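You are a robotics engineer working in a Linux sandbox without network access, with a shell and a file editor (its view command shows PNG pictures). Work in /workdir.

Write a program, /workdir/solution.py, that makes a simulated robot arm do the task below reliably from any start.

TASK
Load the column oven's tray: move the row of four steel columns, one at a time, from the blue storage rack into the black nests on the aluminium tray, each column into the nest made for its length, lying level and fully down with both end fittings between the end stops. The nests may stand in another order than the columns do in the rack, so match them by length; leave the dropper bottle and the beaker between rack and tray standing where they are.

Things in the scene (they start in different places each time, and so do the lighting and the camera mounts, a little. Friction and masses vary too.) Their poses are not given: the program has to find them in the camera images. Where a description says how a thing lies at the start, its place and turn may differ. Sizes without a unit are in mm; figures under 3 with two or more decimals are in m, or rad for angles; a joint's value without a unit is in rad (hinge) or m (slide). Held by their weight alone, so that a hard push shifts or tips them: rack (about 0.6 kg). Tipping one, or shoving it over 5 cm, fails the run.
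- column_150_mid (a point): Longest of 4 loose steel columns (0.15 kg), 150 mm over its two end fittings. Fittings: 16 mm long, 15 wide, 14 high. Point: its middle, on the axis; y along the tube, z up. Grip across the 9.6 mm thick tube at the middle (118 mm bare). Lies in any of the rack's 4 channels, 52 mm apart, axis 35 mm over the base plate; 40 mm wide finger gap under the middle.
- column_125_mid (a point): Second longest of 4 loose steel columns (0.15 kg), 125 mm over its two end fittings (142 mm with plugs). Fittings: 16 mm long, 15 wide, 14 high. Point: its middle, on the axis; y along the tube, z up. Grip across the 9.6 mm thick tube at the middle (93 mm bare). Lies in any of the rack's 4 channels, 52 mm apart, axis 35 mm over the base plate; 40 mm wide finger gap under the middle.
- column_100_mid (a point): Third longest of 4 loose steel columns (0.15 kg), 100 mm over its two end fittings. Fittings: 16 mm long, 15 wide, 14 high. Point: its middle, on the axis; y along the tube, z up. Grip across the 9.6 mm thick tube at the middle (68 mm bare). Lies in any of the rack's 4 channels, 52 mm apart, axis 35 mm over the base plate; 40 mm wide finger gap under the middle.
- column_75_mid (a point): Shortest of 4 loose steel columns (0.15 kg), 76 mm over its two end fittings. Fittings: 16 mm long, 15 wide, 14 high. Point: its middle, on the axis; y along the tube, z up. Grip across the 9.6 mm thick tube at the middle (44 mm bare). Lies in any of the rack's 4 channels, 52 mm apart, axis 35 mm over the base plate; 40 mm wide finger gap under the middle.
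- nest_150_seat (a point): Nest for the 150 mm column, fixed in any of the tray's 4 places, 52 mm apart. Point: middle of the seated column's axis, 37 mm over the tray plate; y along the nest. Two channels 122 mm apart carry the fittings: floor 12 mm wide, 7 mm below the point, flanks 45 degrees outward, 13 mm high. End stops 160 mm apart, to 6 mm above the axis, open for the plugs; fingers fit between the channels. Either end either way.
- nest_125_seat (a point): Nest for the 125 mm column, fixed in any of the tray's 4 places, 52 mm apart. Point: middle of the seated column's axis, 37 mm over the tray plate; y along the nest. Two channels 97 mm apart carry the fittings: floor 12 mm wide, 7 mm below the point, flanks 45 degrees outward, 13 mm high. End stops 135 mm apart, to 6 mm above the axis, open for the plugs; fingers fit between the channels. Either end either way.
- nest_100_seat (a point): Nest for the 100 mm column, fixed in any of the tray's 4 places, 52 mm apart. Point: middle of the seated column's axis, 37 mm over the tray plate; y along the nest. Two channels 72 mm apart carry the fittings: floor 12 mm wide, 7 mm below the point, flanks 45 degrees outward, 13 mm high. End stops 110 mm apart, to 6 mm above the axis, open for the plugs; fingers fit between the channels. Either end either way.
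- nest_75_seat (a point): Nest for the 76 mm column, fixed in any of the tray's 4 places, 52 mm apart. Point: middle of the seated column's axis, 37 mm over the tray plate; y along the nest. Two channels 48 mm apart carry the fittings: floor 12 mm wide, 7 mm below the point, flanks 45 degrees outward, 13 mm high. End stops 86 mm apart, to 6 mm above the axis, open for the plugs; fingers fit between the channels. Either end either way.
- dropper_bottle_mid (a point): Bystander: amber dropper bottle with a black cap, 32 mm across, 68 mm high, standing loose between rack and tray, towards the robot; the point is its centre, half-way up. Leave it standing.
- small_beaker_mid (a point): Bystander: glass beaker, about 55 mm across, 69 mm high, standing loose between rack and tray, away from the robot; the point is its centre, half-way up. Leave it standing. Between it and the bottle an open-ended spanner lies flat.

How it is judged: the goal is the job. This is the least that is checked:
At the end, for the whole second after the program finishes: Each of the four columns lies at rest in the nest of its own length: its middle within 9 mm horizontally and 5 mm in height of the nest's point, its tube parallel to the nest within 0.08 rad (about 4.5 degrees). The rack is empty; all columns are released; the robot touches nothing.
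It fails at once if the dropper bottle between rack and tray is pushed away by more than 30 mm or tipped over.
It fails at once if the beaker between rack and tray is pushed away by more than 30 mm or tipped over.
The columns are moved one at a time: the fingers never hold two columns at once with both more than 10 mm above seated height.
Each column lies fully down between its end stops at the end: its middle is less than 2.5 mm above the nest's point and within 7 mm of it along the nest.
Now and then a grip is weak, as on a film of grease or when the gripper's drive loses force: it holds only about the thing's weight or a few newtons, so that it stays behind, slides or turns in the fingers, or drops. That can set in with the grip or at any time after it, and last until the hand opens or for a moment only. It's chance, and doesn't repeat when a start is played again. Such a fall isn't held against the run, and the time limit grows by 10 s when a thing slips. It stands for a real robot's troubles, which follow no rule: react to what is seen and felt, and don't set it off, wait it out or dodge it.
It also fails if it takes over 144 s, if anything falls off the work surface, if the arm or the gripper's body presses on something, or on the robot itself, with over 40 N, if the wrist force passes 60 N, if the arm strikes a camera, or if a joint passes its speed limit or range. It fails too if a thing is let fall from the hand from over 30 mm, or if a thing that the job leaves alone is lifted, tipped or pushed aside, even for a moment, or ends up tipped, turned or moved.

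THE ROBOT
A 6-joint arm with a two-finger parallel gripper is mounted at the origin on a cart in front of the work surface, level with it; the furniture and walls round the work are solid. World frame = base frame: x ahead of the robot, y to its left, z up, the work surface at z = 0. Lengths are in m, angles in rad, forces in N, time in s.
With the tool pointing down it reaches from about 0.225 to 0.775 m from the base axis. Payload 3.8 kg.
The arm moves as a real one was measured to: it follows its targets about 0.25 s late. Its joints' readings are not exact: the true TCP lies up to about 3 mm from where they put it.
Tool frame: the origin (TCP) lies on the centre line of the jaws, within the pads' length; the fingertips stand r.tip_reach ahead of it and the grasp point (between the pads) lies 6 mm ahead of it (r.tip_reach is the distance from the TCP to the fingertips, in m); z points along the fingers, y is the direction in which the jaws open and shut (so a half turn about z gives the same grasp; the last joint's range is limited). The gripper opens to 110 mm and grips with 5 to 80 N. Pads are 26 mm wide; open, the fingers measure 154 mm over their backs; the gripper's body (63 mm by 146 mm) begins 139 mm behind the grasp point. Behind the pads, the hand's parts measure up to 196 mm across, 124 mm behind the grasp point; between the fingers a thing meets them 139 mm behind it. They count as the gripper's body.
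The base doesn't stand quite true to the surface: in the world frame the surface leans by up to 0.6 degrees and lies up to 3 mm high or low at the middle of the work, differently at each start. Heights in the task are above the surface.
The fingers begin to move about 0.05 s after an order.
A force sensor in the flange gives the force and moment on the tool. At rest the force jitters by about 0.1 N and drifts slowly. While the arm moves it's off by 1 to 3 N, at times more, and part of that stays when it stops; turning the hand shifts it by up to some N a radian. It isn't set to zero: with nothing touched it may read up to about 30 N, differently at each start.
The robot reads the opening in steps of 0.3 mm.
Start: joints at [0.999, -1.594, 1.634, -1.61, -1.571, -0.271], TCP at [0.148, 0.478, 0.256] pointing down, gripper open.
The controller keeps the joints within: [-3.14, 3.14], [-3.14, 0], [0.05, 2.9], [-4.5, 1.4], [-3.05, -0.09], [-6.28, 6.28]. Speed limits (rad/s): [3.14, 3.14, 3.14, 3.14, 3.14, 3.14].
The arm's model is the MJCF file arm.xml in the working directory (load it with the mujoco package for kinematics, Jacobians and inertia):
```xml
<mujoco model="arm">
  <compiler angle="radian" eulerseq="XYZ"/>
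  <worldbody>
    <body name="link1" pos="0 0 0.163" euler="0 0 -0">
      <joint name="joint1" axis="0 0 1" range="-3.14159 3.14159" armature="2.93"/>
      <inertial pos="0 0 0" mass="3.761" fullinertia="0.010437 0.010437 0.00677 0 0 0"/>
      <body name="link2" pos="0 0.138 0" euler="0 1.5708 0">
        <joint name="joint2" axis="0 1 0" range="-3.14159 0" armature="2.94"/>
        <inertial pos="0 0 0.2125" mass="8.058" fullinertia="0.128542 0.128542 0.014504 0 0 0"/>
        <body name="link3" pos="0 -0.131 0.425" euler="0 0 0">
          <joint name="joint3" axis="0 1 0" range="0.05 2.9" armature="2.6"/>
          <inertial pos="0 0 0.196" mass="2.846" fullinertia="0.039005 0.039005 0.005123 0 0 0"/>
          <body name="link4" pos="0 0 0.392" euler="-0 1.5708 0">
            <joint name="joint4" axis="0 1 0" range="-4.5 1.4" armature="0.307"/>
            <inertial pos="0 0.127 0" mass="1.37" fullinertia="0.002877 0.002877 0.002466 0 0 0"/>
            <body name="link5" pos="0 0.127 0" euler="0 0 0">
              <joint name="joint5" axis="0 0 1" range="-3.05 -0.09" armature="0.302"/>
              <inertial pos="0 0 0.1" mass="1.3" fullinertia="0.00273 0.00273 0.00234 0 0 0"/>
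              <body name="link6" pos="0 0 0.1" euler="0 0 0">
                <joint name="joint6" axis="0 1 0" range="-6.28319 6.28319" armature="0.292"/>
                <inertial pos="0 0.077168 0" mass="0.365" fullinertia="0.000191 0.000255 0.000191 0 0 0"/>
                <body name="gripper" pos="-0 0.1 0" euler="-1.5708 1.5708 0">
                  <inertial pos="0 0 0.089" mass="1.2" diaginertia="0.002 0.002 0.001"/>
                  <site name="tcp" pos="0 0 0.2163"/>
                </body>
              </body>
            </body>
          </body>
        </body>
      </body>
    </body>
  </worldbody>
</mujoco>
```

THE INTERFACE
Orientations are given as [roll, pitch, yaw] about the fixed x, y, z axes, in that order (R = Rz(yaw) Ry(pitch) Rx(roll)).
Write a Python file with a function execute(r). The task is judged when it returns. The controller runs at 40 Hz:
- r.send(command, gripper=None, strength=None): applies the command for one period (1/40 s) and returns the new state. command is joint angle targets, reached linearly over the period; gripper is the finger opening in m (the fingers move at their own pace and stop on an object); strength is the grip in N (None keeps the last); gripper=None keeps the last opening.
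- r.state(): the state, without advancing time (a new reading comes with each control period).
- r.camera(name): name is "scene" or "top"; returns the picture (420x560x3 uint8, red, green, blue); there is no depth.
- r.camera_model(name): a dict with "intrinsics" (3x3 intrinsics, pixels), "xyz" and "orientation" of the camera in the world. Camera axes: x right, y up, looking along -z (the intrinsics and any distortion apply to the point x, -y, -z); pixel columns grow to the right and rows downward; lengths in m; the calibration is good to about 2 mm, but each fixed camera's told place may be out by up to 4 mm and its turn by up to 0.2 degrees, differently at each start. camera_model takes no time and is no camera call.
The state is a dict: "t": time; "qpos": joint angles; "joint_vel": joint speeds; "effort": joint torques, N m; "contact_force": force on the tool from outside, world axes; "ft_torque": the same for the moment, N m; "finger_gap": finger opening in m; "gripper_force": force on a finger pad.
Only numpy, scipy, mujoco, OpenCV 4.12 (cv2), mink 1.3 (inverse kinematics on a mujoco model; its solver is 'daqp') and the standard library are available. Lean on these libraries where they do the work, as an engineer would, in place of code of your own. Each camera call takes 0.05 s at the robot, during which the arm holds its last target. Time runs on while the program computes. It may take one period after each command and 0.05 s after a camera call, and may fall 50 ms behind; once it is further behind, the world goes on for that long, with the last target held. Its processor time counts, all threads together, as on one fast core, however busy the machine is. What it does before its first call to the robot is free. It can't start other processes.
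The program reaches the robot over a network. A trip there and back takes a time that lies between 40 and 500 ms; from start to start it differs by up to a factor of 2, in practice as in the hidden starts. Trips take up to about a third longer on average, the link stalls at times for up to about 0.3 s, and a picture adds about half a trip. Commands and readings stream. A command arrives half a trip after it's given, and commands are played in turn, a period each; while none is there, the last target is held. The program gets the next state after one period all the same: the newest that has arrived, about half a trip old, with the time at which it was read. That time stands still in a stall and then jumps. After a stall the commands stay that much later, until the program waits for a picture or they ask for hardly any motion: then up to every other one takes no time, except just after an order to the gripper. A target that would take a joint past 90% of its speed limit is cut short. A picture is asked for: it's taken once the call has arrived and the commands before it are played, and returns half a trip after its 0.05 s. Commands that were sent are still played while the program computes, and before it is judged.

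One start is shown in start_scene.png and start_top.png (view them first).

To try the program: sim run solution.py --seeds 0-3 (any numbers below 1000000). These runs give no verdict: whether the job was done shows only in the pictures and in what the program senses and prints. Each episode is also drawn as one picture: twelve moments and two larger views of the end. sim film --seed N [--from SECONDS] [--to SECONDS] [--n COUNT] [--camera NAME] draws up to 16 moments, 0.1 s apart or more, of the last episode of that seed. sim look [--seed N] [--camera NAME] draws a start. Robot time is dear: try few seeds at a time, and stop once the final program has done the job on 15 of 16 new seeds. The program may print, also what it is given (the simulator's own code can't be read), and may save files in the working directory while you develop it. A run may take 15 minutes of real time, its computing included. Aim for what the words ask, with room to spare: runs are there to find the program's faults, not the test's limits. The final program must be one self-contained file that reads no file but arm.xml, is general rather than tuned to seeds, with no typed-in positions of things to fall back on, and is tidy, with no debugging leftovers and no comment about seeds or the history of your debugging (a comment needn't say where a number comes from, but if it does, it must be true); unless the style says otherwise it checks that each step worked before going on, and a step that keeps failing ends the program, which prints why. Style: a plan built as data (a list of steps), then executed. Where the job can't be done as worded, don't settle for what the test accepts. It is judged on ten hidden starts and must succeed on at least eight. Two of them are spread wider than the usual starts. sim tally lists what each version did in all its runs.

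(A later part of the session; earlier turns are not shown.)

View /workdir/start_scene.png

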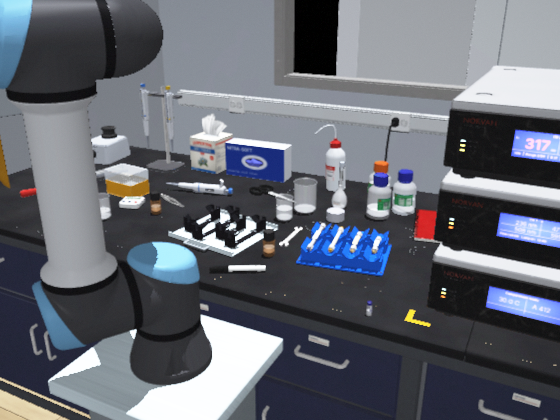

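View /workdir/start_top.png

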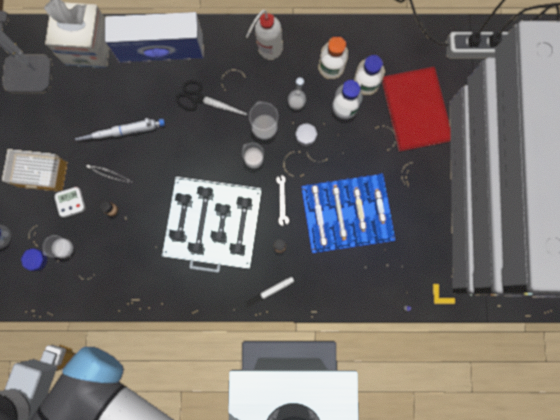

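```bash
cd /workdir; cat > solution.py <<'E'
"""Move four steel columns from the blue rack into the tray's nests of the same length.

The top camera finds rack, tray and columns, and a look at the fingers ties the camera's
frame to the arm's. Every approach is guarded by the force sensor and every transfer is
checked in a new picture; a column that is not in its nest is fetched from where it lies.
"""
from collections import Counter, namedtuple

import cv2
import mujoco
import numpy as np
from scipy.optimize import least_squares, linear_sum_assignment, minimize
from scipy.spatial.transform import Rotation

cv2.setNumThreads(1)

# The things (m). A column and its nest are both named by the column's length.
LENGTHS = (0.150, 0.125, 0.100, 0.076)
SLOTS = 0.052 * np.array([-1.5, -0.5, 0.5, 1.5])
TUBE_RADIUS, FITTING_RADIUS, FITTING_LENGTH = 0.0048, 0.007, 0.016
FLOOR_HALF, FLANK = 0.006, 0.013
RACK_HALF, RACK_PLATE, RACK_AXIS, RACK_GAP_HALF = (0.088, 0.108), 0.006, 0.041, 0.020
TRAY_HALF, TRAY_PLATE, TRAY_LIP, SEAT_AXIS = (0.1075, 0.116), 0.003, 0.016, 0.040
BYSTANDER_HEIGHT = 0.070

# The hand (m, N). Heights are those of the fingertips.
PAD_HALF, TIP_THICKNESS, FINGER_TAPER = 0.013, 0.008, 0.37
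GRIP_DEPTH, LEAST_DEPTH = 0.019, 0.003      # fingertips below the column's axis
OPENINGS = (0.030, 0.022)
GRIP_FORCE, TOUCH_FORCE, SEAT_FORCE = 20.0, 5.0, 10.0
CARRY_HEIGHT = 0.088

# The plan view: the top picture redrawn on a level grid over the arm's reach.
VIEW_X, VIEW_Y, CELL = (0.20, 0.86), (-0.50, 0.60), 0.001
BLOOM = 0.001                               # bright things look this much larger all round

SEATED_WITHIN = (0.004, 0.004, 0.07)        # along, across, turn
MAX_TRIES = 5

Pose = namedtuple("Pose", "x y yaw")
Grasp = namedtuple("Grasp", "along opening depth")
Step = namedtuple("Step", "action column", defaults=[None])


class StepFailed(Exception):
    """A step did not have the effect it should have."""


# ---------------------------------------------------------------- geometry

def half_turn(angle):
    """The same line's angle within a quarter turn of zero."""
    return (angle + np.pi / 2) % np.pi - np.pi / 2


def to_local(pose, xy):
    """Coordinates (along, across) of world points in a pose's frame."""
    xy, c, s = np.asarray(xy), np.cos(pose.yaw), np.sin(pose.yaw)
    dx, dy = xy[..., 0] - pose.x, xy[..., 1] - pose.y
    return c * dx + s * dy, c * dy - s * dx


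def to_world(pose, along, across):
    c, s = np.cos(pose.yaw), np.sin(pose.yaw)
    return np.stack([pose.x + c * along - s * across, pose.y + s * along + c * across], -1)


def ramp(value, low, high):
    return np.clip((value - low) / (high - low), 0, 1)


def box(u, v, half_u, half_v, soft=0.002):
    """A rectangle with soft edges: 1 inside, 0 outside."""
    return ramp(half_u - abs(u), -soft, soft) * ramp(half_v - abs(v), -soft, soft)


def column_shape(u, v, length, grow=BLOOM):
    tube = box(u, v, length / 2, TUBE_RADIUS + grow)
    fittings = box(abs(u) - (length - FITTING_LENGTH) / 2, v,
                   FITTING_LENGTH / 2 + grow, FITTING_RADIUS + grow)
    return np.maximum(tube, fittings)


def channel_height(across, axis):
    return axis - FITTING_RADIUS + np.clip(abs(across) - FLOOR_HALF, 0, FLANK)


def hand_down(yaw):
    """Fingers down, jaws closing across the direction yaw."""
    return Rotation.from_euler("xyz", [np.pi, 0, yaw + np.pi])


# ---------------------------------------------------------------- vision

class Camera:
    def __init__(self, robot, name):
        model = robot.camera_model(name)
        self.robot, self.name = robot, name
        self.place = np.array(model["xyz"])
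        axes = Rotation.from_euler("xyz", model["orientation"]).as_matrix() * [1, -1, -1]
        self.projection = np.array(model["intrinsics"]) @ axes.T

    def picture(self):
        return self.robot.camera(self.name).astype(np.float32)

    def pixels(self, points):
        rays = (points - self.place) @ self.projection.T
        return (rays[..., :2] / rays[..., 2:]).astype(np.float32)

    def point(self, pixel, height):
        """Where a pixel's ray meets the given height."""
        ray = np.linalg.solve(self.projection, [*pixel, 1.0])
        return (self.place + ray * (height - self.place[2]) / ray[2])[:2]


class PlanView:
    """A level grid at the height of the columns, and shape fitting on it."""

    def __init__(self, camera):
        self.eye = camera.place
        x, y = np.meshgrid(np.arange(*VIEW_X, CELL), np.arange(*VIEW_Y, CELL), indexing="ij")
        self.xy = np.stack([x, y], -1)
        self.pixels = camera.pixels(np.stack([x, y, np.full_like(x, SEAT_AXIS)], -1))

    def draw(self, picture):
        return cv2.remap(picture, self.pixels, None, cv2.INTER_CUBIC)

    def at_height(self, xy, height):
        """The true place of something that shows at xy and lies at the given height."""
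        scale = (self.eye[2] - height) / (self.eye[2] - SEAT_AXIS)
        return self.eye[:2] + (np.asarray(xy) - self.eye[:2]) * scale

    @staticmethod
    def window(pose, radius, stride=1):
        i, j, n = (int(d / CELL) for d in (pose.x - VIEW_X[0], pose.y - VIEW_Y[0], radius))
        return np.s_[max(i - n, 0):i + n:stride, max(j - n, 0):j + n:stride]

    def search(self, evidence, shape, radius, stride):
        """The pose, on a coarse grid, at which a shape covers the most evidence."""
        coarse = cv2.blur(evidence.astype(np.float32), (stride, stride))[::stride, ::stride].copy()
        n = int(radius / CELL / stride) + 1
        offsets = np.moveaxis(np.mgrid[-n:n + 1, -n:n + 1], 0, -1) * CELL * stride
        found = []
        for yaw in np.radians(np.arange(-90, 90, 4)):
            kernel = shape(*to_local(Pose(0, 0, yaw), offsets)).astype(np.float32)
            score = cv2.filter2D(coarse, -1, kernel, borderType=cv2.BORDER_CONSTANT)
            _, best, _, (j, i) = cv2.minMaxLoc(score)
            found.append((best, Pose(*self.xy[i * stride, j * stride], yaw)))
        return max(found)[1]

    def refine(self, evidence, shape, radius, pose, stride=1):
        """The pose near a guess at which a shape covers the most evidence."""
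        window = self.window(pose, radius + 0.01, stride)
        xy = self.xy[window]
        near = cv2.dilate(shape(*to_local(pose, xy)), np.ones((25, 25))) > 0
        xy, weights = xy[near], evidence[window][near]
        unit = 0.002 * np.array([1, 1, 1 / radius])
        fit = minimize(lambda d: -shape(*to_local(Pose(*(pose + d * unit)), xy)) @ weights,
                       np.zeros(3), method="Nelder-Mead",
                       options={"initial_simplex": np.eye(4, 3), "xatol": 0.03, "fatol": 0.1})
        x, y, yaw = pose + fit.x * unit
        return Pose(x, y, half_turn(yaw))

    def mean_under(self, image, shape, radius, pose):
        window = self.window(pose, radius)
        return np.average(image[window], weights=shape(*to_local(pose, self.xy[window])) + 1e-9)


class Bench:
    """What is known of the things on the work surface, in the top camera's frame."""

    def __init__(self, top, side):
        self.top, self.view = top, PlanView(top)
        self.first_picture = top.picture()
        plan = self.view.draw(self.first_picture)
        self.rack = self._find_rack(plan)
        self.tray, self.white = self._find_plate(plan)
        self.tray, self.slots = self._fit_nests(self._brightness(plan))
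        self.nests = {length: Pose(*to_world(self.tray, 0, across), self.tray.yaw)
                      for length, across in self.slots.items()}
        in_rack = box(*to_local(self.rack, self.view.xy), *RACK_HALF)
        self.empty = (self._brightness(plan) * (1 - in_rack)).astype(np.float32)
        self.empty_tint = self._tint(plan)
        self.bystanders = self._find_bystanders(side)
        self.shown = {}                     # where each column shows in the plan view
        self._find_columns(plan)

    def look(self, moved=None):
        """Find all columns again; the one that was handled may be anywhere."""
        self.shown.pop(moved, None)
        self._find_columns(self.view.draw(self.top.picture()))

    def _brightness(self, plan):
        """1 on steel and aluminium, lit or shaded; 0 on the bench, rack, nests and plugs."""
        return ramp(np.minimum(plan[..., 0], plan[..., 2]) / self.white, 0.32, 0.62)

    @staticmethod
    def _tint(plan):
        return cv2.blur(plan[..., 0] - plan[..., 2], (3, 3))

    def _find_rack(self, plan):
        red, green, blue = cv2.split(plan)
        evidence = 2 * ramp(blue - red, 25, 70) * (green > red + 8) - 1

        def shape(u, v):
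            return box(u, v, *RACK_HALF, soft=0.005)

        pose = self.view.search(evidence, shape, 0.15, 5)
        pose = self.view.refine(evidence, shape, 0.15, pose, 2)
        if self.view.mean_under(evidence, shape, 0.15, pose) < 0.2:
            raise StepFailed("the blue rack is not to be seen")
        return Pose(*self.view.at_height(pose[:2], RACK_AXIS / 2), pose.yaw)

    def _find_plate(self, plan):
        """The tray's rough pose, and the grey level of its lit plate."""
        grey = np.minimum(plan[..., 0], plan[..., 2])
        evidence = 2 * ramp(grey / np.median(grey[::5, ::5]), 1.4, 2.2) - 1

        def shape(u, v):
            strips = sum(box(u, v - across, 0.05, 0.007) for across in SLOTS)
            return 2 * box(u, v, *TRAY_HALF) - box(u, v, *np.add(TRAY_HALF, 0.01)) - 3 * strips

        pose = self.view.search(evidence, shape, 0.175, 5)
        white = np.percentile(grey[self.view.window(pose, 0.1)], 85)
        return Pose(*self.view.at_height(pose[:2], TRAY_PLATE), pose.yaw), white

    def _fit_nests(self, bright):
        """The tray's exact pose and each nest's place on it, from their outlines."""
        window = self.view.window(self.tray, 0.17, 2)
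        xy = self.view.xy[window]
        near = box(*to_local(self.tray, xy), *np.add(TRAY_HALF, 0.015)) > 0
        seen = bright[window][near]
        heights = (TRAY_PLATE, (TRAY_PLATE + TRAY_LIP) / 2, SEAT_AXIS - 0.01, SEAT_AXIS)
        levels = [self.view.at_height(xy[near], height) for height in heights]

        def mismatch(pose, slots):
            foot, lip, neck, top = (to_local(Pose(*pose), level) for level in levels)
            drawn = box(lip[0], foot[1], *TRAY_HALF)
            for length, across in slots.items():
                black = box(foot[0], foot[1] - across, length / 2, 0.0055)
                for (u, v), half in ((foot, 0.011), (neck, 0.011), (top, 0.018)):
                    end = box(abs(u) - length / 2 + 0.0025, v - across, 0.0095, half)
                    black = np.maximum(black, end)
                drawn = drawn * (1 - black)
            return drawn - seen

        pose = self.tray
        for _ in range(2):
            costs = [[np.sum(mismatch(pose, {length: across}) ** 2) for across in SLOTS]
                     for length in LENGTHS]
            slots = dict(zip(LENGTHS, SLOTS[linear_sum_assignment(costs)[1]]))
            fit = least_squares(mismatch, pose, args=(slots,), x_scale=[1e-3, 1e-3, 1e-2],
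                                ftol=1e-3, max_nfev=15)
            pose = fit.x
        if np.mean(fit.fun ** 2) > 0.08:
            raise StepFailed("the tray and its nests are not to be seen")
        return Pose(*pose[:2], pose[2]), slots

    def _find_bystanders(self, side):
        """Circles (centre, radius) round pale vessels and amber bottles."""
        circles = []
        pale = cv2.morphologyEx((self.empty > 0.5).astype(np.uint8), cv2.MORPH_OPEN,
                                np.ones((24, 24)))
        for column, row in cv2.connectedComponentsWithStats(pale)[3][1:]:
            circles.append((self.view.xy[int(row), int(column)], 0.032))
        amber = cv2.inRange(cv2.cvtColor(side.picture(), cv2.COLOR_RGB2HSV),
                            (15, 0.4, 50), (40, 1, 255))
        amber = cv2.morphologyEx(amber, cv2.MORPH_OPEN, np.ones((7, 7)))
        for pixel in cv2.connectedComponentsWithStats(amber)[3][1:]:
            circles.append((side.point(pixel, BYSTANDER_HEIGHT / 3), 0.024))
        return [(centre, radius) for centre, radius in circles
                if not box(*to_local(self.tray, centre), *TRAY_HALF)
                and not box(*to_local(self.rack, centre), *RACK_HALF)]

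    def _find_columns(self, plan):
        """Confirm the columns that should not have moved, then search for the others.

        On a dark ground a column shows by its brightness, on the plate only by its tint.
        """
        dark, pale = 1 - self.empty, 0.3 * self.empty ** 2
        tinted = ramp(abs(self._tint(plan) - self.empty_tint), 4, 10)
        evidence = dark * (2 * (self._brightness(plan) - self.empty) - dark)
        evidence += pale * (1.3 * tinted - 0.3)
        most = dark ** 2 + pale
        guesses, self.shown = self.shown, {}
        for length, guess in [*guesses.items(), *((length, None) for length in LENGTHS)]:
            if length not in self.shown:
                self._claim_column(length, guess, evidence, most)
        lost = [name(length) for length in LENGTHS if length not in self.shown]
        if lost:
            raise StepFailed(f"cannot see the {' or the '.join(lost)}")

    def _claim_column(self, length, guess, evidence, most):
        """Fit one column; if it fits, note it and use up its evidence."""
        def shape(u, v):
            return column_shape(u, v, length)

        radius = length / 2 + 0.01
        pose = guess or self.view.search(evidence, shape, radius, 3)
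        pose = self.view.refine(evidence, shape, radius, pose)
        match = (self.view.mean_under(evidence, shape, radius, pose)
                 / self.view.mean_under(most, shape, radius, pose))
        if match > (0.45 if guess else 0.15):
            self.shown[length] = pose
            window = self.view.window(pose, radius)
            covered = column_shape(*to_local(pose, self.view.xy[window]), length, 0.003) > 0
            evidence[window][covered] = np.minimum(evidence[window][covered], 0)

    def relief(self, xy, without):
        """Height of the rack, the tray and all columns but one, at the given points."""
        u, v = to_local(self.rack, xy)
        across = abs(v[..., None] - SLOTS).min(-1)
        in_block = (abs(u) > RACK_GAP_HALF) & (abs(u) < RACK_HALF[0] - 0.006)
        in_block &= abs(v) < SLOTS[-1] + FLOOR_HALF + FLANK
        height = np.where(in_block, channel_height(across, RACK_AXIS),
                          RACK_PLATE * box(u, v, *RACK_HALF))
        u, v = to_local(self.tray, xy)
        plate = np.where(abs(u) > TRAY_HALF[0] - 0.005, TRAY_LIP, TRAY_PLATE)
        height = np.maximum(height, plate * box(u, v, *TRAY_HALF))
        for length, across in self.slots.items():
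            beyond = abs(u) - length / 2
            in_block = (beyond > -0.014) & (beyond < 0.009) & (abs(v - across) < FLOOR_HALF + FLANK)
            block = np.where(beyond > 0.005, SEAT_AXIS + 0.006, channel_height(v - across, SEAT_AXIS))
            height = np.where(in_block, block, height)
        for length, pose in self.shown.items():
            if length != without:
                covered = column_shape(*to_local(pose, xy), length, 0) > 0.5
                height = np.maximum(height, covered * (SEAT_AXIS + FITTING_RADIUS))
        return height

    def column(self, length):
        """A column's true pose, and the height of its middle when it rests on the relief."""
        shown, axis = self.shown[length], SEAT_AXIS
        reach = np.arange(0.001, length / 2, 0.002)
        share = reach / (reach + reach[:, None])
        for _ in range(3):
            pose = Pose(*self.view.at_height(shown[:2], axis), shown.yaw)
            ahead, behind = (self.relief(to_world(pose, way * reach, 0), length) for way in (1, -1))
            axis = FITTING_RADIUS + np.max(share * ahead[:, None] + (1 - share) * behind)
        return Pose(*self.view.at_height(shown[:2], axis), shown.yaw), axis

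    def best_grasp(self, length):
        """A grip that is deep and near the column's middle, with room for the fingers."""
        pose, axis = self.column(length)
        side = np.arange(0.008, 0.06, 0.002)
        u, v = np.meshgrid(np.linspace(-1, 1, 17) * (PAD_HALF + 0.003), np.r_[-side, side])
        options = []
        count = int((length / 2 - 0.005) / 0.002)
        for along in 0.002 * np.arange(-count, count + 1):
            xy = to_world(pose, u + along, v)
            height = self.relief(xy, length)
            for centre, radius in self.bystanders:
                height[np.linalg.norm(xy - centre, axis=-1) < radius] = BYSTANDER_HEIGHT
            for opening in OPENINGS:
                underside = np.maximum(abs(v) - opening / 2 - TIP_THICKNESS, 0) / FINGER_TAPER
                depth = min(GRIP_DEPTH, axis - np.max(height - underside) - 0.001)
                if depth >= LEAST_DEPTH:
                    merit = depth - 0.4 * abs(along) + 0.3 * opening
                    options.append((merit, Grasp(along, opening, depth)))
        if not options:
            raise StepFailed("there is no room for the fingers where it lies")
        return max(options)[1]

    def seat_error(self, length):
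        """How far a column lies from its nest: along, across and turned."""
        nest, pose = self.nests[length], self.shown[length]
        return np.array([*to_local(nest, pose[:2]), half_turn(pose.yaw - nest.yaw)])

    def is_seated(self, length):
        return length in self.shown and all(abs(self.seat_error(length)) < SEATED_WITHIN)


def finger_offset(camera, picture, background, tips, turn):
    """How far along the jaws' axis the orange fingers show from where the arm puts them."""
    step, reach = 0.00025, 64
    jaws, ahead = np.meshgrid(step * np.arange(-280, 281), np.arange(-0.06, 0.02, 0.002))
    pixels = camera.pixels(tips + np.stack([0 * jaws, jaws, ahead], -1) @ turn.as_matrix().T)

    def orange(image):
        red, _, blue = cv2.split(cv2.remap(image, pixels, None, cv2.INTER_CUBIC))
        return ramp((red - blue) / (red + blue + 20), 0.2, 0.45)

    fingers = orange(picture)
    fingers *= 1 - 0.5 * orange(background)
    shifts = np.arange(-2 * reach, 2 * reach + 1)
    overlap = [np.sum(fingers * np.roll(fingers[:, ::-1], shift, 1)) for shift in shifts]
    if fingers.mean() < 0.05 or max(overlap) < 0.8 * np.sum(fingers ** 2):
        raise StepFailed("the fingers do not show clearly in the top camera")
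    return shifts[np.argmax(overlap)] * step / 2


# ---------------------------------------------------------------- motion

class Arm:
    """Smooth moves of the point midway between the fingertips."""

    PERIOD = 1 / 40

    def __init__(self, robot):
        self.model = mujoco.MjModel.from_xml_path("arm.xml")
        self.data = mujoco.MjData(self.model)
        self.model.site_pos[0, 2] += robot.tip_reach
        self.robot, self.state = robot, robot.state()
        self.home = self.target = np.array(self.state["qpos"])

    def forward(self, joints):
        self.data.qpos[:] = joints
        mujoco.mj_kinematics(self.model, self.data)
        return self.data.site_xpos[0].copy(), Rotation.from_matrix(self.data.site_xmat[0].reshape(3, 3))

    def inverse(self, place, turn):
        joints, jacobian = self.target.copy(), np.zeros((6, 6))
        low, high = self.model.jnt_range.T
        for _ in range(60):
            at, facing = self.forward(joints)
            error = np.r_[place - at, (turn * facing.inv()).as_rotvec()]
            if abs(error).max() < 1e-6 and all(joints > low) and all(joints < high):
                return joints
            mujoco.mj_comPos(self.model, self.data)
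            mujoco.mj_jacSite(self.model, self.data, jacobian[:3], jacobian[3:], 0)
            change = np.linalg.lstsq(jacobian, error, rcond=1e-4)[0]
            joints += change / max(1, abs(change).max() / 0.2)
        raise StepFailed(f"the arm cannot reach {np.round(place, 3)}")

    @property
    def height(self):
        return self.forward(self.state["qpos"])[0][2]

    def send(self, joints, opening=None):
        self.target = joints
        self.state = self.robot.send(joints, opening, None if opening is None else GRIP_FORCE)

    def hold(self, seconds):
        """Keep still; returns the mean force on the tool."""
        forces = []
        for _ in range(round(seconds / self.PERIOD)):
            self.send(self.target)
            forces.append(self.state["contact_force"])
        return np.mean(forces, 0)

    def settle(self, within=0.001):
        for _ in range(round(3 / self.PERIOD)):
            if abs(self.state["qpos"] - self.target).max() < within:
                return
            self.send(self.target)
        raise StepFailed("the arm does not arrive at its target")

    def _profile(self, seconds):
        count = int(seconds / self.PERIOD) + 1
        s = np.arange(1, count + 1) / count
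        return s ** 3 * (10 - 15 * s + 6 * s ** 2)

    def move(self, place, turn=None, pace=1.0):
        """Move in a straight line."""
        start, facing = self.forward(self.target)
        turn = facing if turn is None else turn
        line, twist = np.asarray(place) - start, (turn * facing.inv()).as_rotvec()
        sweep = abs(self.inverse(place, turn) - self.target).max()
        seconds = max(2.3 * np.sqrt(np.linalg.norm(line)), 1.1 * sweep, 0.1) / pace
        for s in self._profile(seconds):
            self.send(self.inverse(start + s * line, Rotation.from_rotvec(s * twist) * facing))

    def swing(self, joints):
        """Move in joint space, for the long ways to and from the home pose."""
        start, sweep = self.target, abs(joints - self.target).max()
        for s in self._profile(max(1.3 * np.sqrt(sweep), sweep)):
            self.send(start + s * (joints - start))

    def rise(self, height):
        place, _ = self.forward(self.target)
        if place[2] < height - 0.001:
            self.move([*place[:2], height], pace=0.8)

    def lower(self, floor, limit, lead):
        """Go down to the floor height, or until something pushes back: then return True.

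        The target stays within lead of the last reading, which bounds the force however
        late the readings come. After a touch the target backs off to the reading.
        """
        self.settle()
        free = self.hold(0.15)[2]
        place, turn = self.forward(self.target)
        for _ in range(round(20 / self.PERIOD)):
            height = self.height
            if self.state["contact_force"][2] - free > limit:
                self.send(self.inverse([*place[:2], height], turn))
                return True
            if height < floor + 0.0005:
                return False
            place[2] = max(floor, height - lead, place[2] - 4 * lead * self.PERIOD)
            self.send(self.inverse(place, turn))
        raise StepFailed("the arm does not get down")

    def fingers(self, opening, speed=0.04):
        """Open or close gently, and wait until the fingers have arrived or grip."""
        start = self.state["finger_gap"]
        for gap in np.linspace(start, opening, int(abs(opening - start) / speed / self.PERIOD) + 2)[1:]:
            self.send(self.target, gap)
        for _ in range(round(1 / self.PERIOD)):
            gripping = opening < start and self.state["gripper_force"] > GRIP_FORCE / 2
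            if gripping or abs(self.state["finger_gap"] - opening) < 0.0015:
                return
            self.send(self.target)

    def check_held(self, complaint):
        if not 0.007 < self.state["finger_gap"] < 0.0185:
            raise StepFailed(f"{complaint} (finger gap {self.state['finger_gap'] * 1000:.1f} mm)")


# ---------------------------------------------------------------- the steps

class Loader:
    """The actions that plans are made of. Each raises StepFailed unless it worked."""

    def __init__(self, robot):
        self.arm = Arm(robot)
        self.top, self.side = Camera(robot, "top"), Camera(robot, "scene")
        self.bench = None
        self.shift = None                   # from the camera's frame to the arm's
        self.tray_trim = 0.0                # further shift along the nests, learnt from seatings
        self.grasp = None

    def _aim(self, pose, along):
        """The arm's coordinates of a point on a line seen by the camera."""
        tray, xy = self.bench.tray, to_world(pose, along, 0)
        trim = self.tray_trim * box(*to_local(tray, xy), *TRAY_HALF)
        return xy + self.shift + trim * np.array([np.cos(tray.yaw), np.sin(tray.yaw)])

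    def survey(self):
        self.bench = Bench(self.top, self.side)

    def calibrate(self):
        """Show the fingers to the camera, leaning two ways; their mirror line gives the shift."""
        middle = np.add(self.bench.rack[:2], self.bench.tray[:2]) / 2
        tips = np.array([*middle, CARRY_HEIGHT + 0.02])
        sight = (tips - self.top.place) / np.linalg.norm(tips - self.top.place)
        self.arm.send(self.arm.target, OPENINGS[0])
        axes, offsets = [], []
        for yaw in (0.7, -0.7):
            jaws = hand_down(yaw).apply([0, 1, 0])
            jaws -= sight * (jaws @ sight)
            jaws /= np.linalg.norm(jaws)
            turn = Rotation.from_matrix(np.column_stack([np.cross(jaws, sight), jaws, sight]))
            turn = turn * Rotation.from_euler("y", -0.5)
            self.arm.swing(self.arm.inverse(tips, turn))
            self.arm.settle()
            picture = self.top.picture()
            offsets.append(finger_offset(self.top, picture, self.bench.first_picture, tips, turn))
            axes.append(jaws[:2])
        shift = -np.linalg.solve(axes, offsets)
        if np.linalg.norm(shift) > 0.018:
            raise StepFailed(f"camera and arm disagree by {np.round(shift * 1000)} mm")
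        self.shift = shift

    def reach(self, length):
        """Bring the open fingers down on either side of the column."""
        pose, axis = self.bench.column(length)
        self.grasp = grasp = self.bench.best_grasp(length)
        xy, floor = self._aim(pose, grasp.along), axis - grasp.depth
        self.arm.send(self.arm.target, grasp.opening)
        self.arm.swing(self.arm.inverse([*xy, CARRY_HEIGHT + 0.03], hand_down(pose.yaw)))
        if floor < TRAY_PLATE + 0.003:      # it lies on the ground, whose height has to be felt
            self.arm.move([*xy, SEAT_AXIS + 0.015])
            touched = (self.arm.lower(floor + 0.008, TOUCH_FORCE, 0.004)
                       or self.arm.lower(floor - 0.010, TOUCH_FORCE, 0.002))
        else:
            self.arm.move([*xy, max(axis, SEAT_AXIS) + 0.015])
            touched = self.arm.lower(floor, TOUCH_FORCE, 0.004)
        if touched:
            height = self.arm.height
            self.arm.move([*xy, height + 0.0012])
            self.arm.hold(0.3)
            if height > axis + 0.003:
                raise StepFailed("the fingers met something above the column")

    def grip(self, _length):
        self.arm.fingers(0.0)
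        self.arm.check_held("the fingers did not close on it")

    def lift(self, _length):
        self.arm.rise(CARRY_HEIGHT)
        self.arm.settle(0.01)
        self.arm.check_held("it stayed behind")

    def carry(self, length):
        nest = self.bench.nests[length]
        self.arm.move([*self._aim(nest, self.grasp.along), CARRY_HEIGHT], hand_down(nest.yaw), 0.85)
        self.arm.check_held("it slipped out on the way")

    def seat(self, length):
        """Lower the column until the nest carries it."""
        xy = self._aim(self.bench.nests[length], self.grasp.along)
        seated = SEAT_AXIS - self.grasp.depth
        self.arm.move([*xy, seated + 0.026], pace=0.8)
        self.arm.settle()
        self.arm.check_held("it slipped out over the nest")
        touched = (self.arm.lower(seated + 0.009, SEAT_FORCE, 0.004)
                   or self.arm.lower(seated - 0.009, SEAT_FORCE, 0.0025))
        if not touched:
            print(f"{name(length)}: the nest was not felt; the picture will tell how it lies")
        self.arm.hold(0.2)

    def withdraw(self):
        """Let go of what is held and leave the camera's view."""
        if self.arm.state["finger_gap"] < 0.0185:
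            self.arm.fingers(OPENINGS[-1])
        self.arm.rise(CARRY_HEIGHT + 0.02)
        self.arm.swing(self.arm.home)
        self.arm.settle(0.02)
        if self.arm.state["finger_gap"] < 0.0185:
            raise StepFailed("the fingers did not open")

    def inspect(self, length):
        """Check in a new picture that the column lies in its nest."""
        self.bench.look(moved=length)
        along, across, turned = self.bench.seat_error(length)
        report = f"{along * 1000:+.1f} mm along, {across * 1000:+.1f} mm across, {turned:+.3f} rad"
        if abs(along) < 0.012 and abs(across) < SEATED_WITHIN[1]:
            self.tray_trim -= np.clip(along / 2, -0.0025, 0.0025)
        if not self.bench.is_seated(length):
            raise StepFailed(f"it lies off its nest: {report}")
        print(f"{name(length)} seated: {report}")

    def relocate(self, length=None):
        self.bench.look(moved=length)

    def confirm(self):
        """Check that the last picture showed every column in its nest."""
        loose = [name(length) for length in LENGTHS if not self.bench.is_seated(length)]
        if loose:
            raise StepFailed(f"not in its nest: {', '.join(loose)}")


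# ---------------------------------------------------------------- the plan

def name(length):
    return f"{length * 1000:.0f} mm column"


def transfer(length):
    handling = [Step(action, length) for action in ("reach", "grip", "lift", "carry", "seat")]
    return [*handling, Step("withdraw"), Step("inspect", length)]


def make_plan(loader):
    """The steps that are still to be done, given what is known."""
    bench, plan = loader.bench, []
    if bench is None:
        plan.append(Step("survey"))
    if loader.shift is None:
        plan.append(Step("calibrate"))
    for length in LENGTHS:
        if bench is None or not bench.is_seated(length):
            plan += transfer(length)
    return [*plan, Step("confirm")]


def make_recovery(loader, failed):
    """The steps that find out how things lie after a failure."""
    return [Step("withdraw"), Step("relocate", failed.column)] if loader.bench else []


def execute(r):
    loader, failures = Loader(r), Counter()
    plan = make_plan(loader)
    while True:
        step, *plan = plan or make_plan(loader)
        arguments = [step.column] if step.column else []
        try:
            getattr(loader, step.action)(*arguments)
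        except StepFailed as why:
            label = " ".join([step.action, *map(name, arguments)])
            print(f"{label} failed at {loader.arm.state['t']:.0f} s: {why}")
            failures[step] += 1
            if failures[step] >= MAX_TRIES:
                print(f"Stopping: '{label}' failed {MAX_TRIES} times.")
                loader.arm.rise(CARRY_HEIGHT)
                return
            plan = make_recovery(loader, step)
        else:
            if step.action == "confirm":
                print("All four columns lie in their nests.")
                return
E
cat > dev/off.py <<'E'
import sys,pickle,time,cv2,numpy as np
sys.path.insert(0,'.')
import solution as S
class R:
    def __init__(s,d): s.d=d
    def camera_model(s,n): return s.d[n+'_m']
    def camera(s,n): return s.d[n][0]
def draw(b,pic):
    im=np.clip(b.view.draw(pic.astype('f4')),0,255).astype('u1')[...,::-1].copy()
    px=lambda p:(int((p[1]-S.VIEW_Y[0])*1e3),int((p[0]-S.VIEW_X[0])*1e3))
    for D,c in((b.nests,(0,255,0)),(b.shown,(0,0,255))):
        for L,p in D.items(): cv2.line(im,px(S.to_world(p,L/2,0)),px(S.to_world(p,-L/2,0)),c,2)
    for c,r in b.bystanders: cv2.circle(im,px(c),int(r*1e3),(0,255,255),2)
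    return im[::-1,::-1]
if __name__=='__main__':
  X=[]
  for i in range(28):
    d=pickle.load(open(f'dev/s{i if i<4 else 0}.pkl','rb'))
    if i>3: d['top']=[cv2.imread(f'dev/look_{i}.png')[...,::-1]]
    r=R(d); t=time.time()
    try: b=S.Bench(S.Camera(r,'top'),S.Camera(r,'scene'))
    except S.StepFailed as e: print(i,e); continue
    print(i,round(time.time()-t,2),np.round(b.tray,4),[(*(np.array(S.to_local(b.rack,p[:2]))*1e3).round(1).tolist(),round(float(p.yaw-b.rack.yaw),3)) for p in b.shown.values()],{tuple(np.round([b.column(L)[1],*b.best_grasp(L)],3).tolist()) for L in S.LENGTHS})
    X.append(cv2.resize(draw(b,d['top'][0])[60:-60,100:-80],None,fx=.5,fy=.5,interpolation=cv2.INTER_AREA))
  X+=[X[0]*0]*(28-len(X))
  cv2.imwrite('dev/t.png',np.vstack([np.hstack(X[i:i+4]) for i in range(0,28,4)]))
E
python3 dev/off.py
```

View /workdir/dev/t.png

```text
0 2.02 [ 0.5309 -0.1557  0.1256] [(2.7, 29.3, 0.001), (2.5, -75.4, 0.002), (2.6, -23.0, 0.001), (2.5, 81.7, -0.001)] {(0.041, 0.0, 0.03, 0.019)}
1 1.92 [ 0.4601  0.3056 -0.0509] [(2.5, -80.3, 0.001), (2.7, 75.6, 0.001), (2.7, -28.4, 0.001), (2.9, 23.5, -0.001)] {(0.041, 0.0, 0.03, 0.019)}
2 1.89 [ 0.5431 -0.1458 -0.2516] [(2.1, 29.3, -0.002), (2.0, -75.3, -0.001), (2.1, -22.9, -0.0), (2.4, 81.9, 0.001)] {(0.041, 0.0, 0.03, 0.019)}
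3 1.87 [ 0.4175  0.3044 -0.1886] [(1.5, -81.0, -0.001), (1.3, 23.0, -0.001), (1.8, 75.0, -0.006), (1.1, -29.3, 0.002)] {(0.041, 0.0, 0.03, 0.019)}
4 1.96 [ 0.481  -0.2279 -0.1507] [(3.0, -23.6, 0.0), (3.3, -75.9, 0.0), (3.4, 28.7, -0.002), (3.5, 81.0, 0.0)] {(0.041, 0.0, 0.03, 0.019)}
5 2.0 [ 0.498   0.3022 -0.2366] [(3.3, 74.4, -0.001), (2.7, -79.0, 0.001), (3.8, -27.8, 0.001), (3.5, 23.2, -0.001)] {(0.041, 0.0, 0.03, 0.019)}
6 1.9 [ 0.5    -0.2087 -0.1132] [(2.3, 28.8, 0.001), (2.0, -22.7, 0.001), (2.5, 80.2, 0.004), (2.8, -74.3, -0.0)] {(0.041, 0.0, 0.03, 0.019)}
7 1.92 [0.5399 0.3182 0.2029] [(2.4, -29.6, -0.001), (2.6, 22.7, 0.004), (2.2, -82.0, -0.003), (2.9, 75.3, 0.002)] {(0.041, 0.0, 0.03, 0.019)}
8 1.99 [ 0.5366 -0.1957 -0.0397] [(3.1, -76.6, 0.001), (3.5, 78.7, 0.001), (2.7, -25.0, 0.001), (3.4, 26.8, 0.0)] {(0.041, 0.0, 0.03, 0.019)}
9 1.85 [0.6039 0.2545 0.2274] [(2.9, -28.5, -0.0), (3.4, 74.2, 0.0), (3.5, -80.2, 0.002), (3.2, 22.7, -0.004)] {(0.041, 0.0, 0.03, 0.019)}
10 2.09 [ 0.5578 -0.1309  0.2209] [(2.6, -24.4, 0.002), (2.9, 26.9, 0.004), (2.5, -75.8, 0.003), (2.8, 78.4, 0.01)] {(0.041, 0.0, 0.03, 0.019)}
11 1.99 [ 0.5284 -0.1534 -0.2127] [(3.4, -74.7, -0.001), (3.1, 82.1, -0.004), (3.1, 29.9, -0.004), (3.3, -22.4, -0.002)] {(0.041, 0.0, 0.03, 0.019)}
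12 1.88 [ 0.5677  0.3136 -0.2397] [(3.8, 74.0, -0.0), (3.7, -28.2, 0.0), (4.0, 22.8, 0.002), (3.5, -79.2, 0.002)] {(0.041, 0.0, 0.03, 0.019)}
13 2.09 [ 0.6325  0.2518 -0.2544] [(2.5, 24.4, -0.003), (2.7, 76.7, -0.002), (3.1, -28.3, -0.001), (2.8, -81.0, -0.002)] {(0.041, 0.0, 0.03, 0.019)}
14 1.93 [0.5418 0.2624 0.1497] [(2.5, -81.8, 0.004), (2.7, 23.0, 0.003), (2.7, 75.5, 0.002), (2.6, -29.4, 0.006)] {(0.041, 0.0, 0.03, 0.019)}
15 1.8 [ 0.4824 -0.1989 -0.0749] [(1.3, -22.9, -0.001), (1.4, -75.3, -0.001), (1.6, 29.4, -0.001), (1.3, 81.6, -0.002)] {(0.041, 0.0, 0.03, 0.019)}
16 1.96 [0.5192 0.2755 0.206 ] [(2.1, -80.0, 0.0), (2.3, 22.7, -0.0), (2.3, 74.0, -0.001), (2.6, -28.8, -0.001)] {(0.041, 0.0, 0.03, 0.019)}
17 1.9 [ 0.6209 -0.1213  0.0836] [(-0.1, -76.1, 0.001), (-0.2, -23.4, 0.001), (0.2, 29.3, 0.004), (0.3, 82.2, 0.003)] {(0.041, 0.0, 0.03, 0.019)}
18 1.72 [0.5797 0.2625 0.0564] [(3.6, 76.6, -0.006), (3.2, 25.3, -0.003), (4.0, -26.1, -0.004), (3.7, -77.3, -0.002)] {(0.041, 0.0, 0.03, 0.019)}
19 1.91 [0.4345 0.3185 0.0445] [(3.1, 23.4, -0.001), (3.3, -79.1, -0.002), (3.0, -28.0, 0.003), (3.0, 74.5, 0.002)] {(0.041, 0.0, 0.03, 0.019)}
20 1.72 [0.582  0.2872 0.2973] [(1.0, 74.0, 0.0), (1.0, -80.7, -0.003), (0.9, -29.2, 0.002), (1.1, 22.1, -0.001)] {(0.041, 0.0, 0.03, 0.019)}
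21 1.92 [ 0.5518 -0.1318 -0.2364] [(2.4, -23.1, 0.001), (2.8, -74.5, 0.002), (2.6, 79.8, 0.001), (2.4, 28.3, 0.002)] {(0.041, 0.0, 0.03, 0.019)}
22 1.93 [0.4686 0.2512 0.1793] [(2.8, -79.2, -0.001), (2.9, 74.2, 0.001), (2.9, -28.1, 0.001), (2.2, 23.1, 0.0)] {(0.041, 0.0, 0.03, 0.019)}
23 1.98 [ 0.5647 -0.2118 -0.1844] [(1.1, -22.9, -0.002), (1.9, 81.2, -0.006), (0.6, -74.8, -0.001), (1.7, 29.0, -0.001)] {(0.041, 0.0, 0.03, 0.019)}
24 2.03 [ 0.494   0.3207 -0.2287] [(1.8, 23.2, -0.003), (2.1, -29.3, -0.003), (2.0, 75.4, -0.001), (2.3, -81.7, -0.006)] {(0.041, 0.0, 0.03, 0.019)}
25 1.99 [ 0.4921 -0.1536  0.1475] [(2.0, -76.2, 0.003), (3.0, 79.1, 0.004), (2.6, 27.2, 0.006), (2.8, -24.5, 0.003)] {(0.041, 0.0, 0.03, 0.019)}
26 1.93 [ 0.5889 -0.164  -0.1773] [(3.3, 27.0, -0.0), (3.4, -24.5, -0.001), (3.1, -76.0, 0.0), (3.0, 78.4, 0.003)] {(0.041, 0.0, 0.03, 0.019)}
27 2.01 [ 0.5571  0.245  -0.184 ] [(2.2, -79.4, 0.0), (2.4, -28.7, 0.001), (2.3, 22.0, 0.003), (2.2, 72.9, 0.002)] {(0.041, 0.0, 0.03, 0.019)}
```

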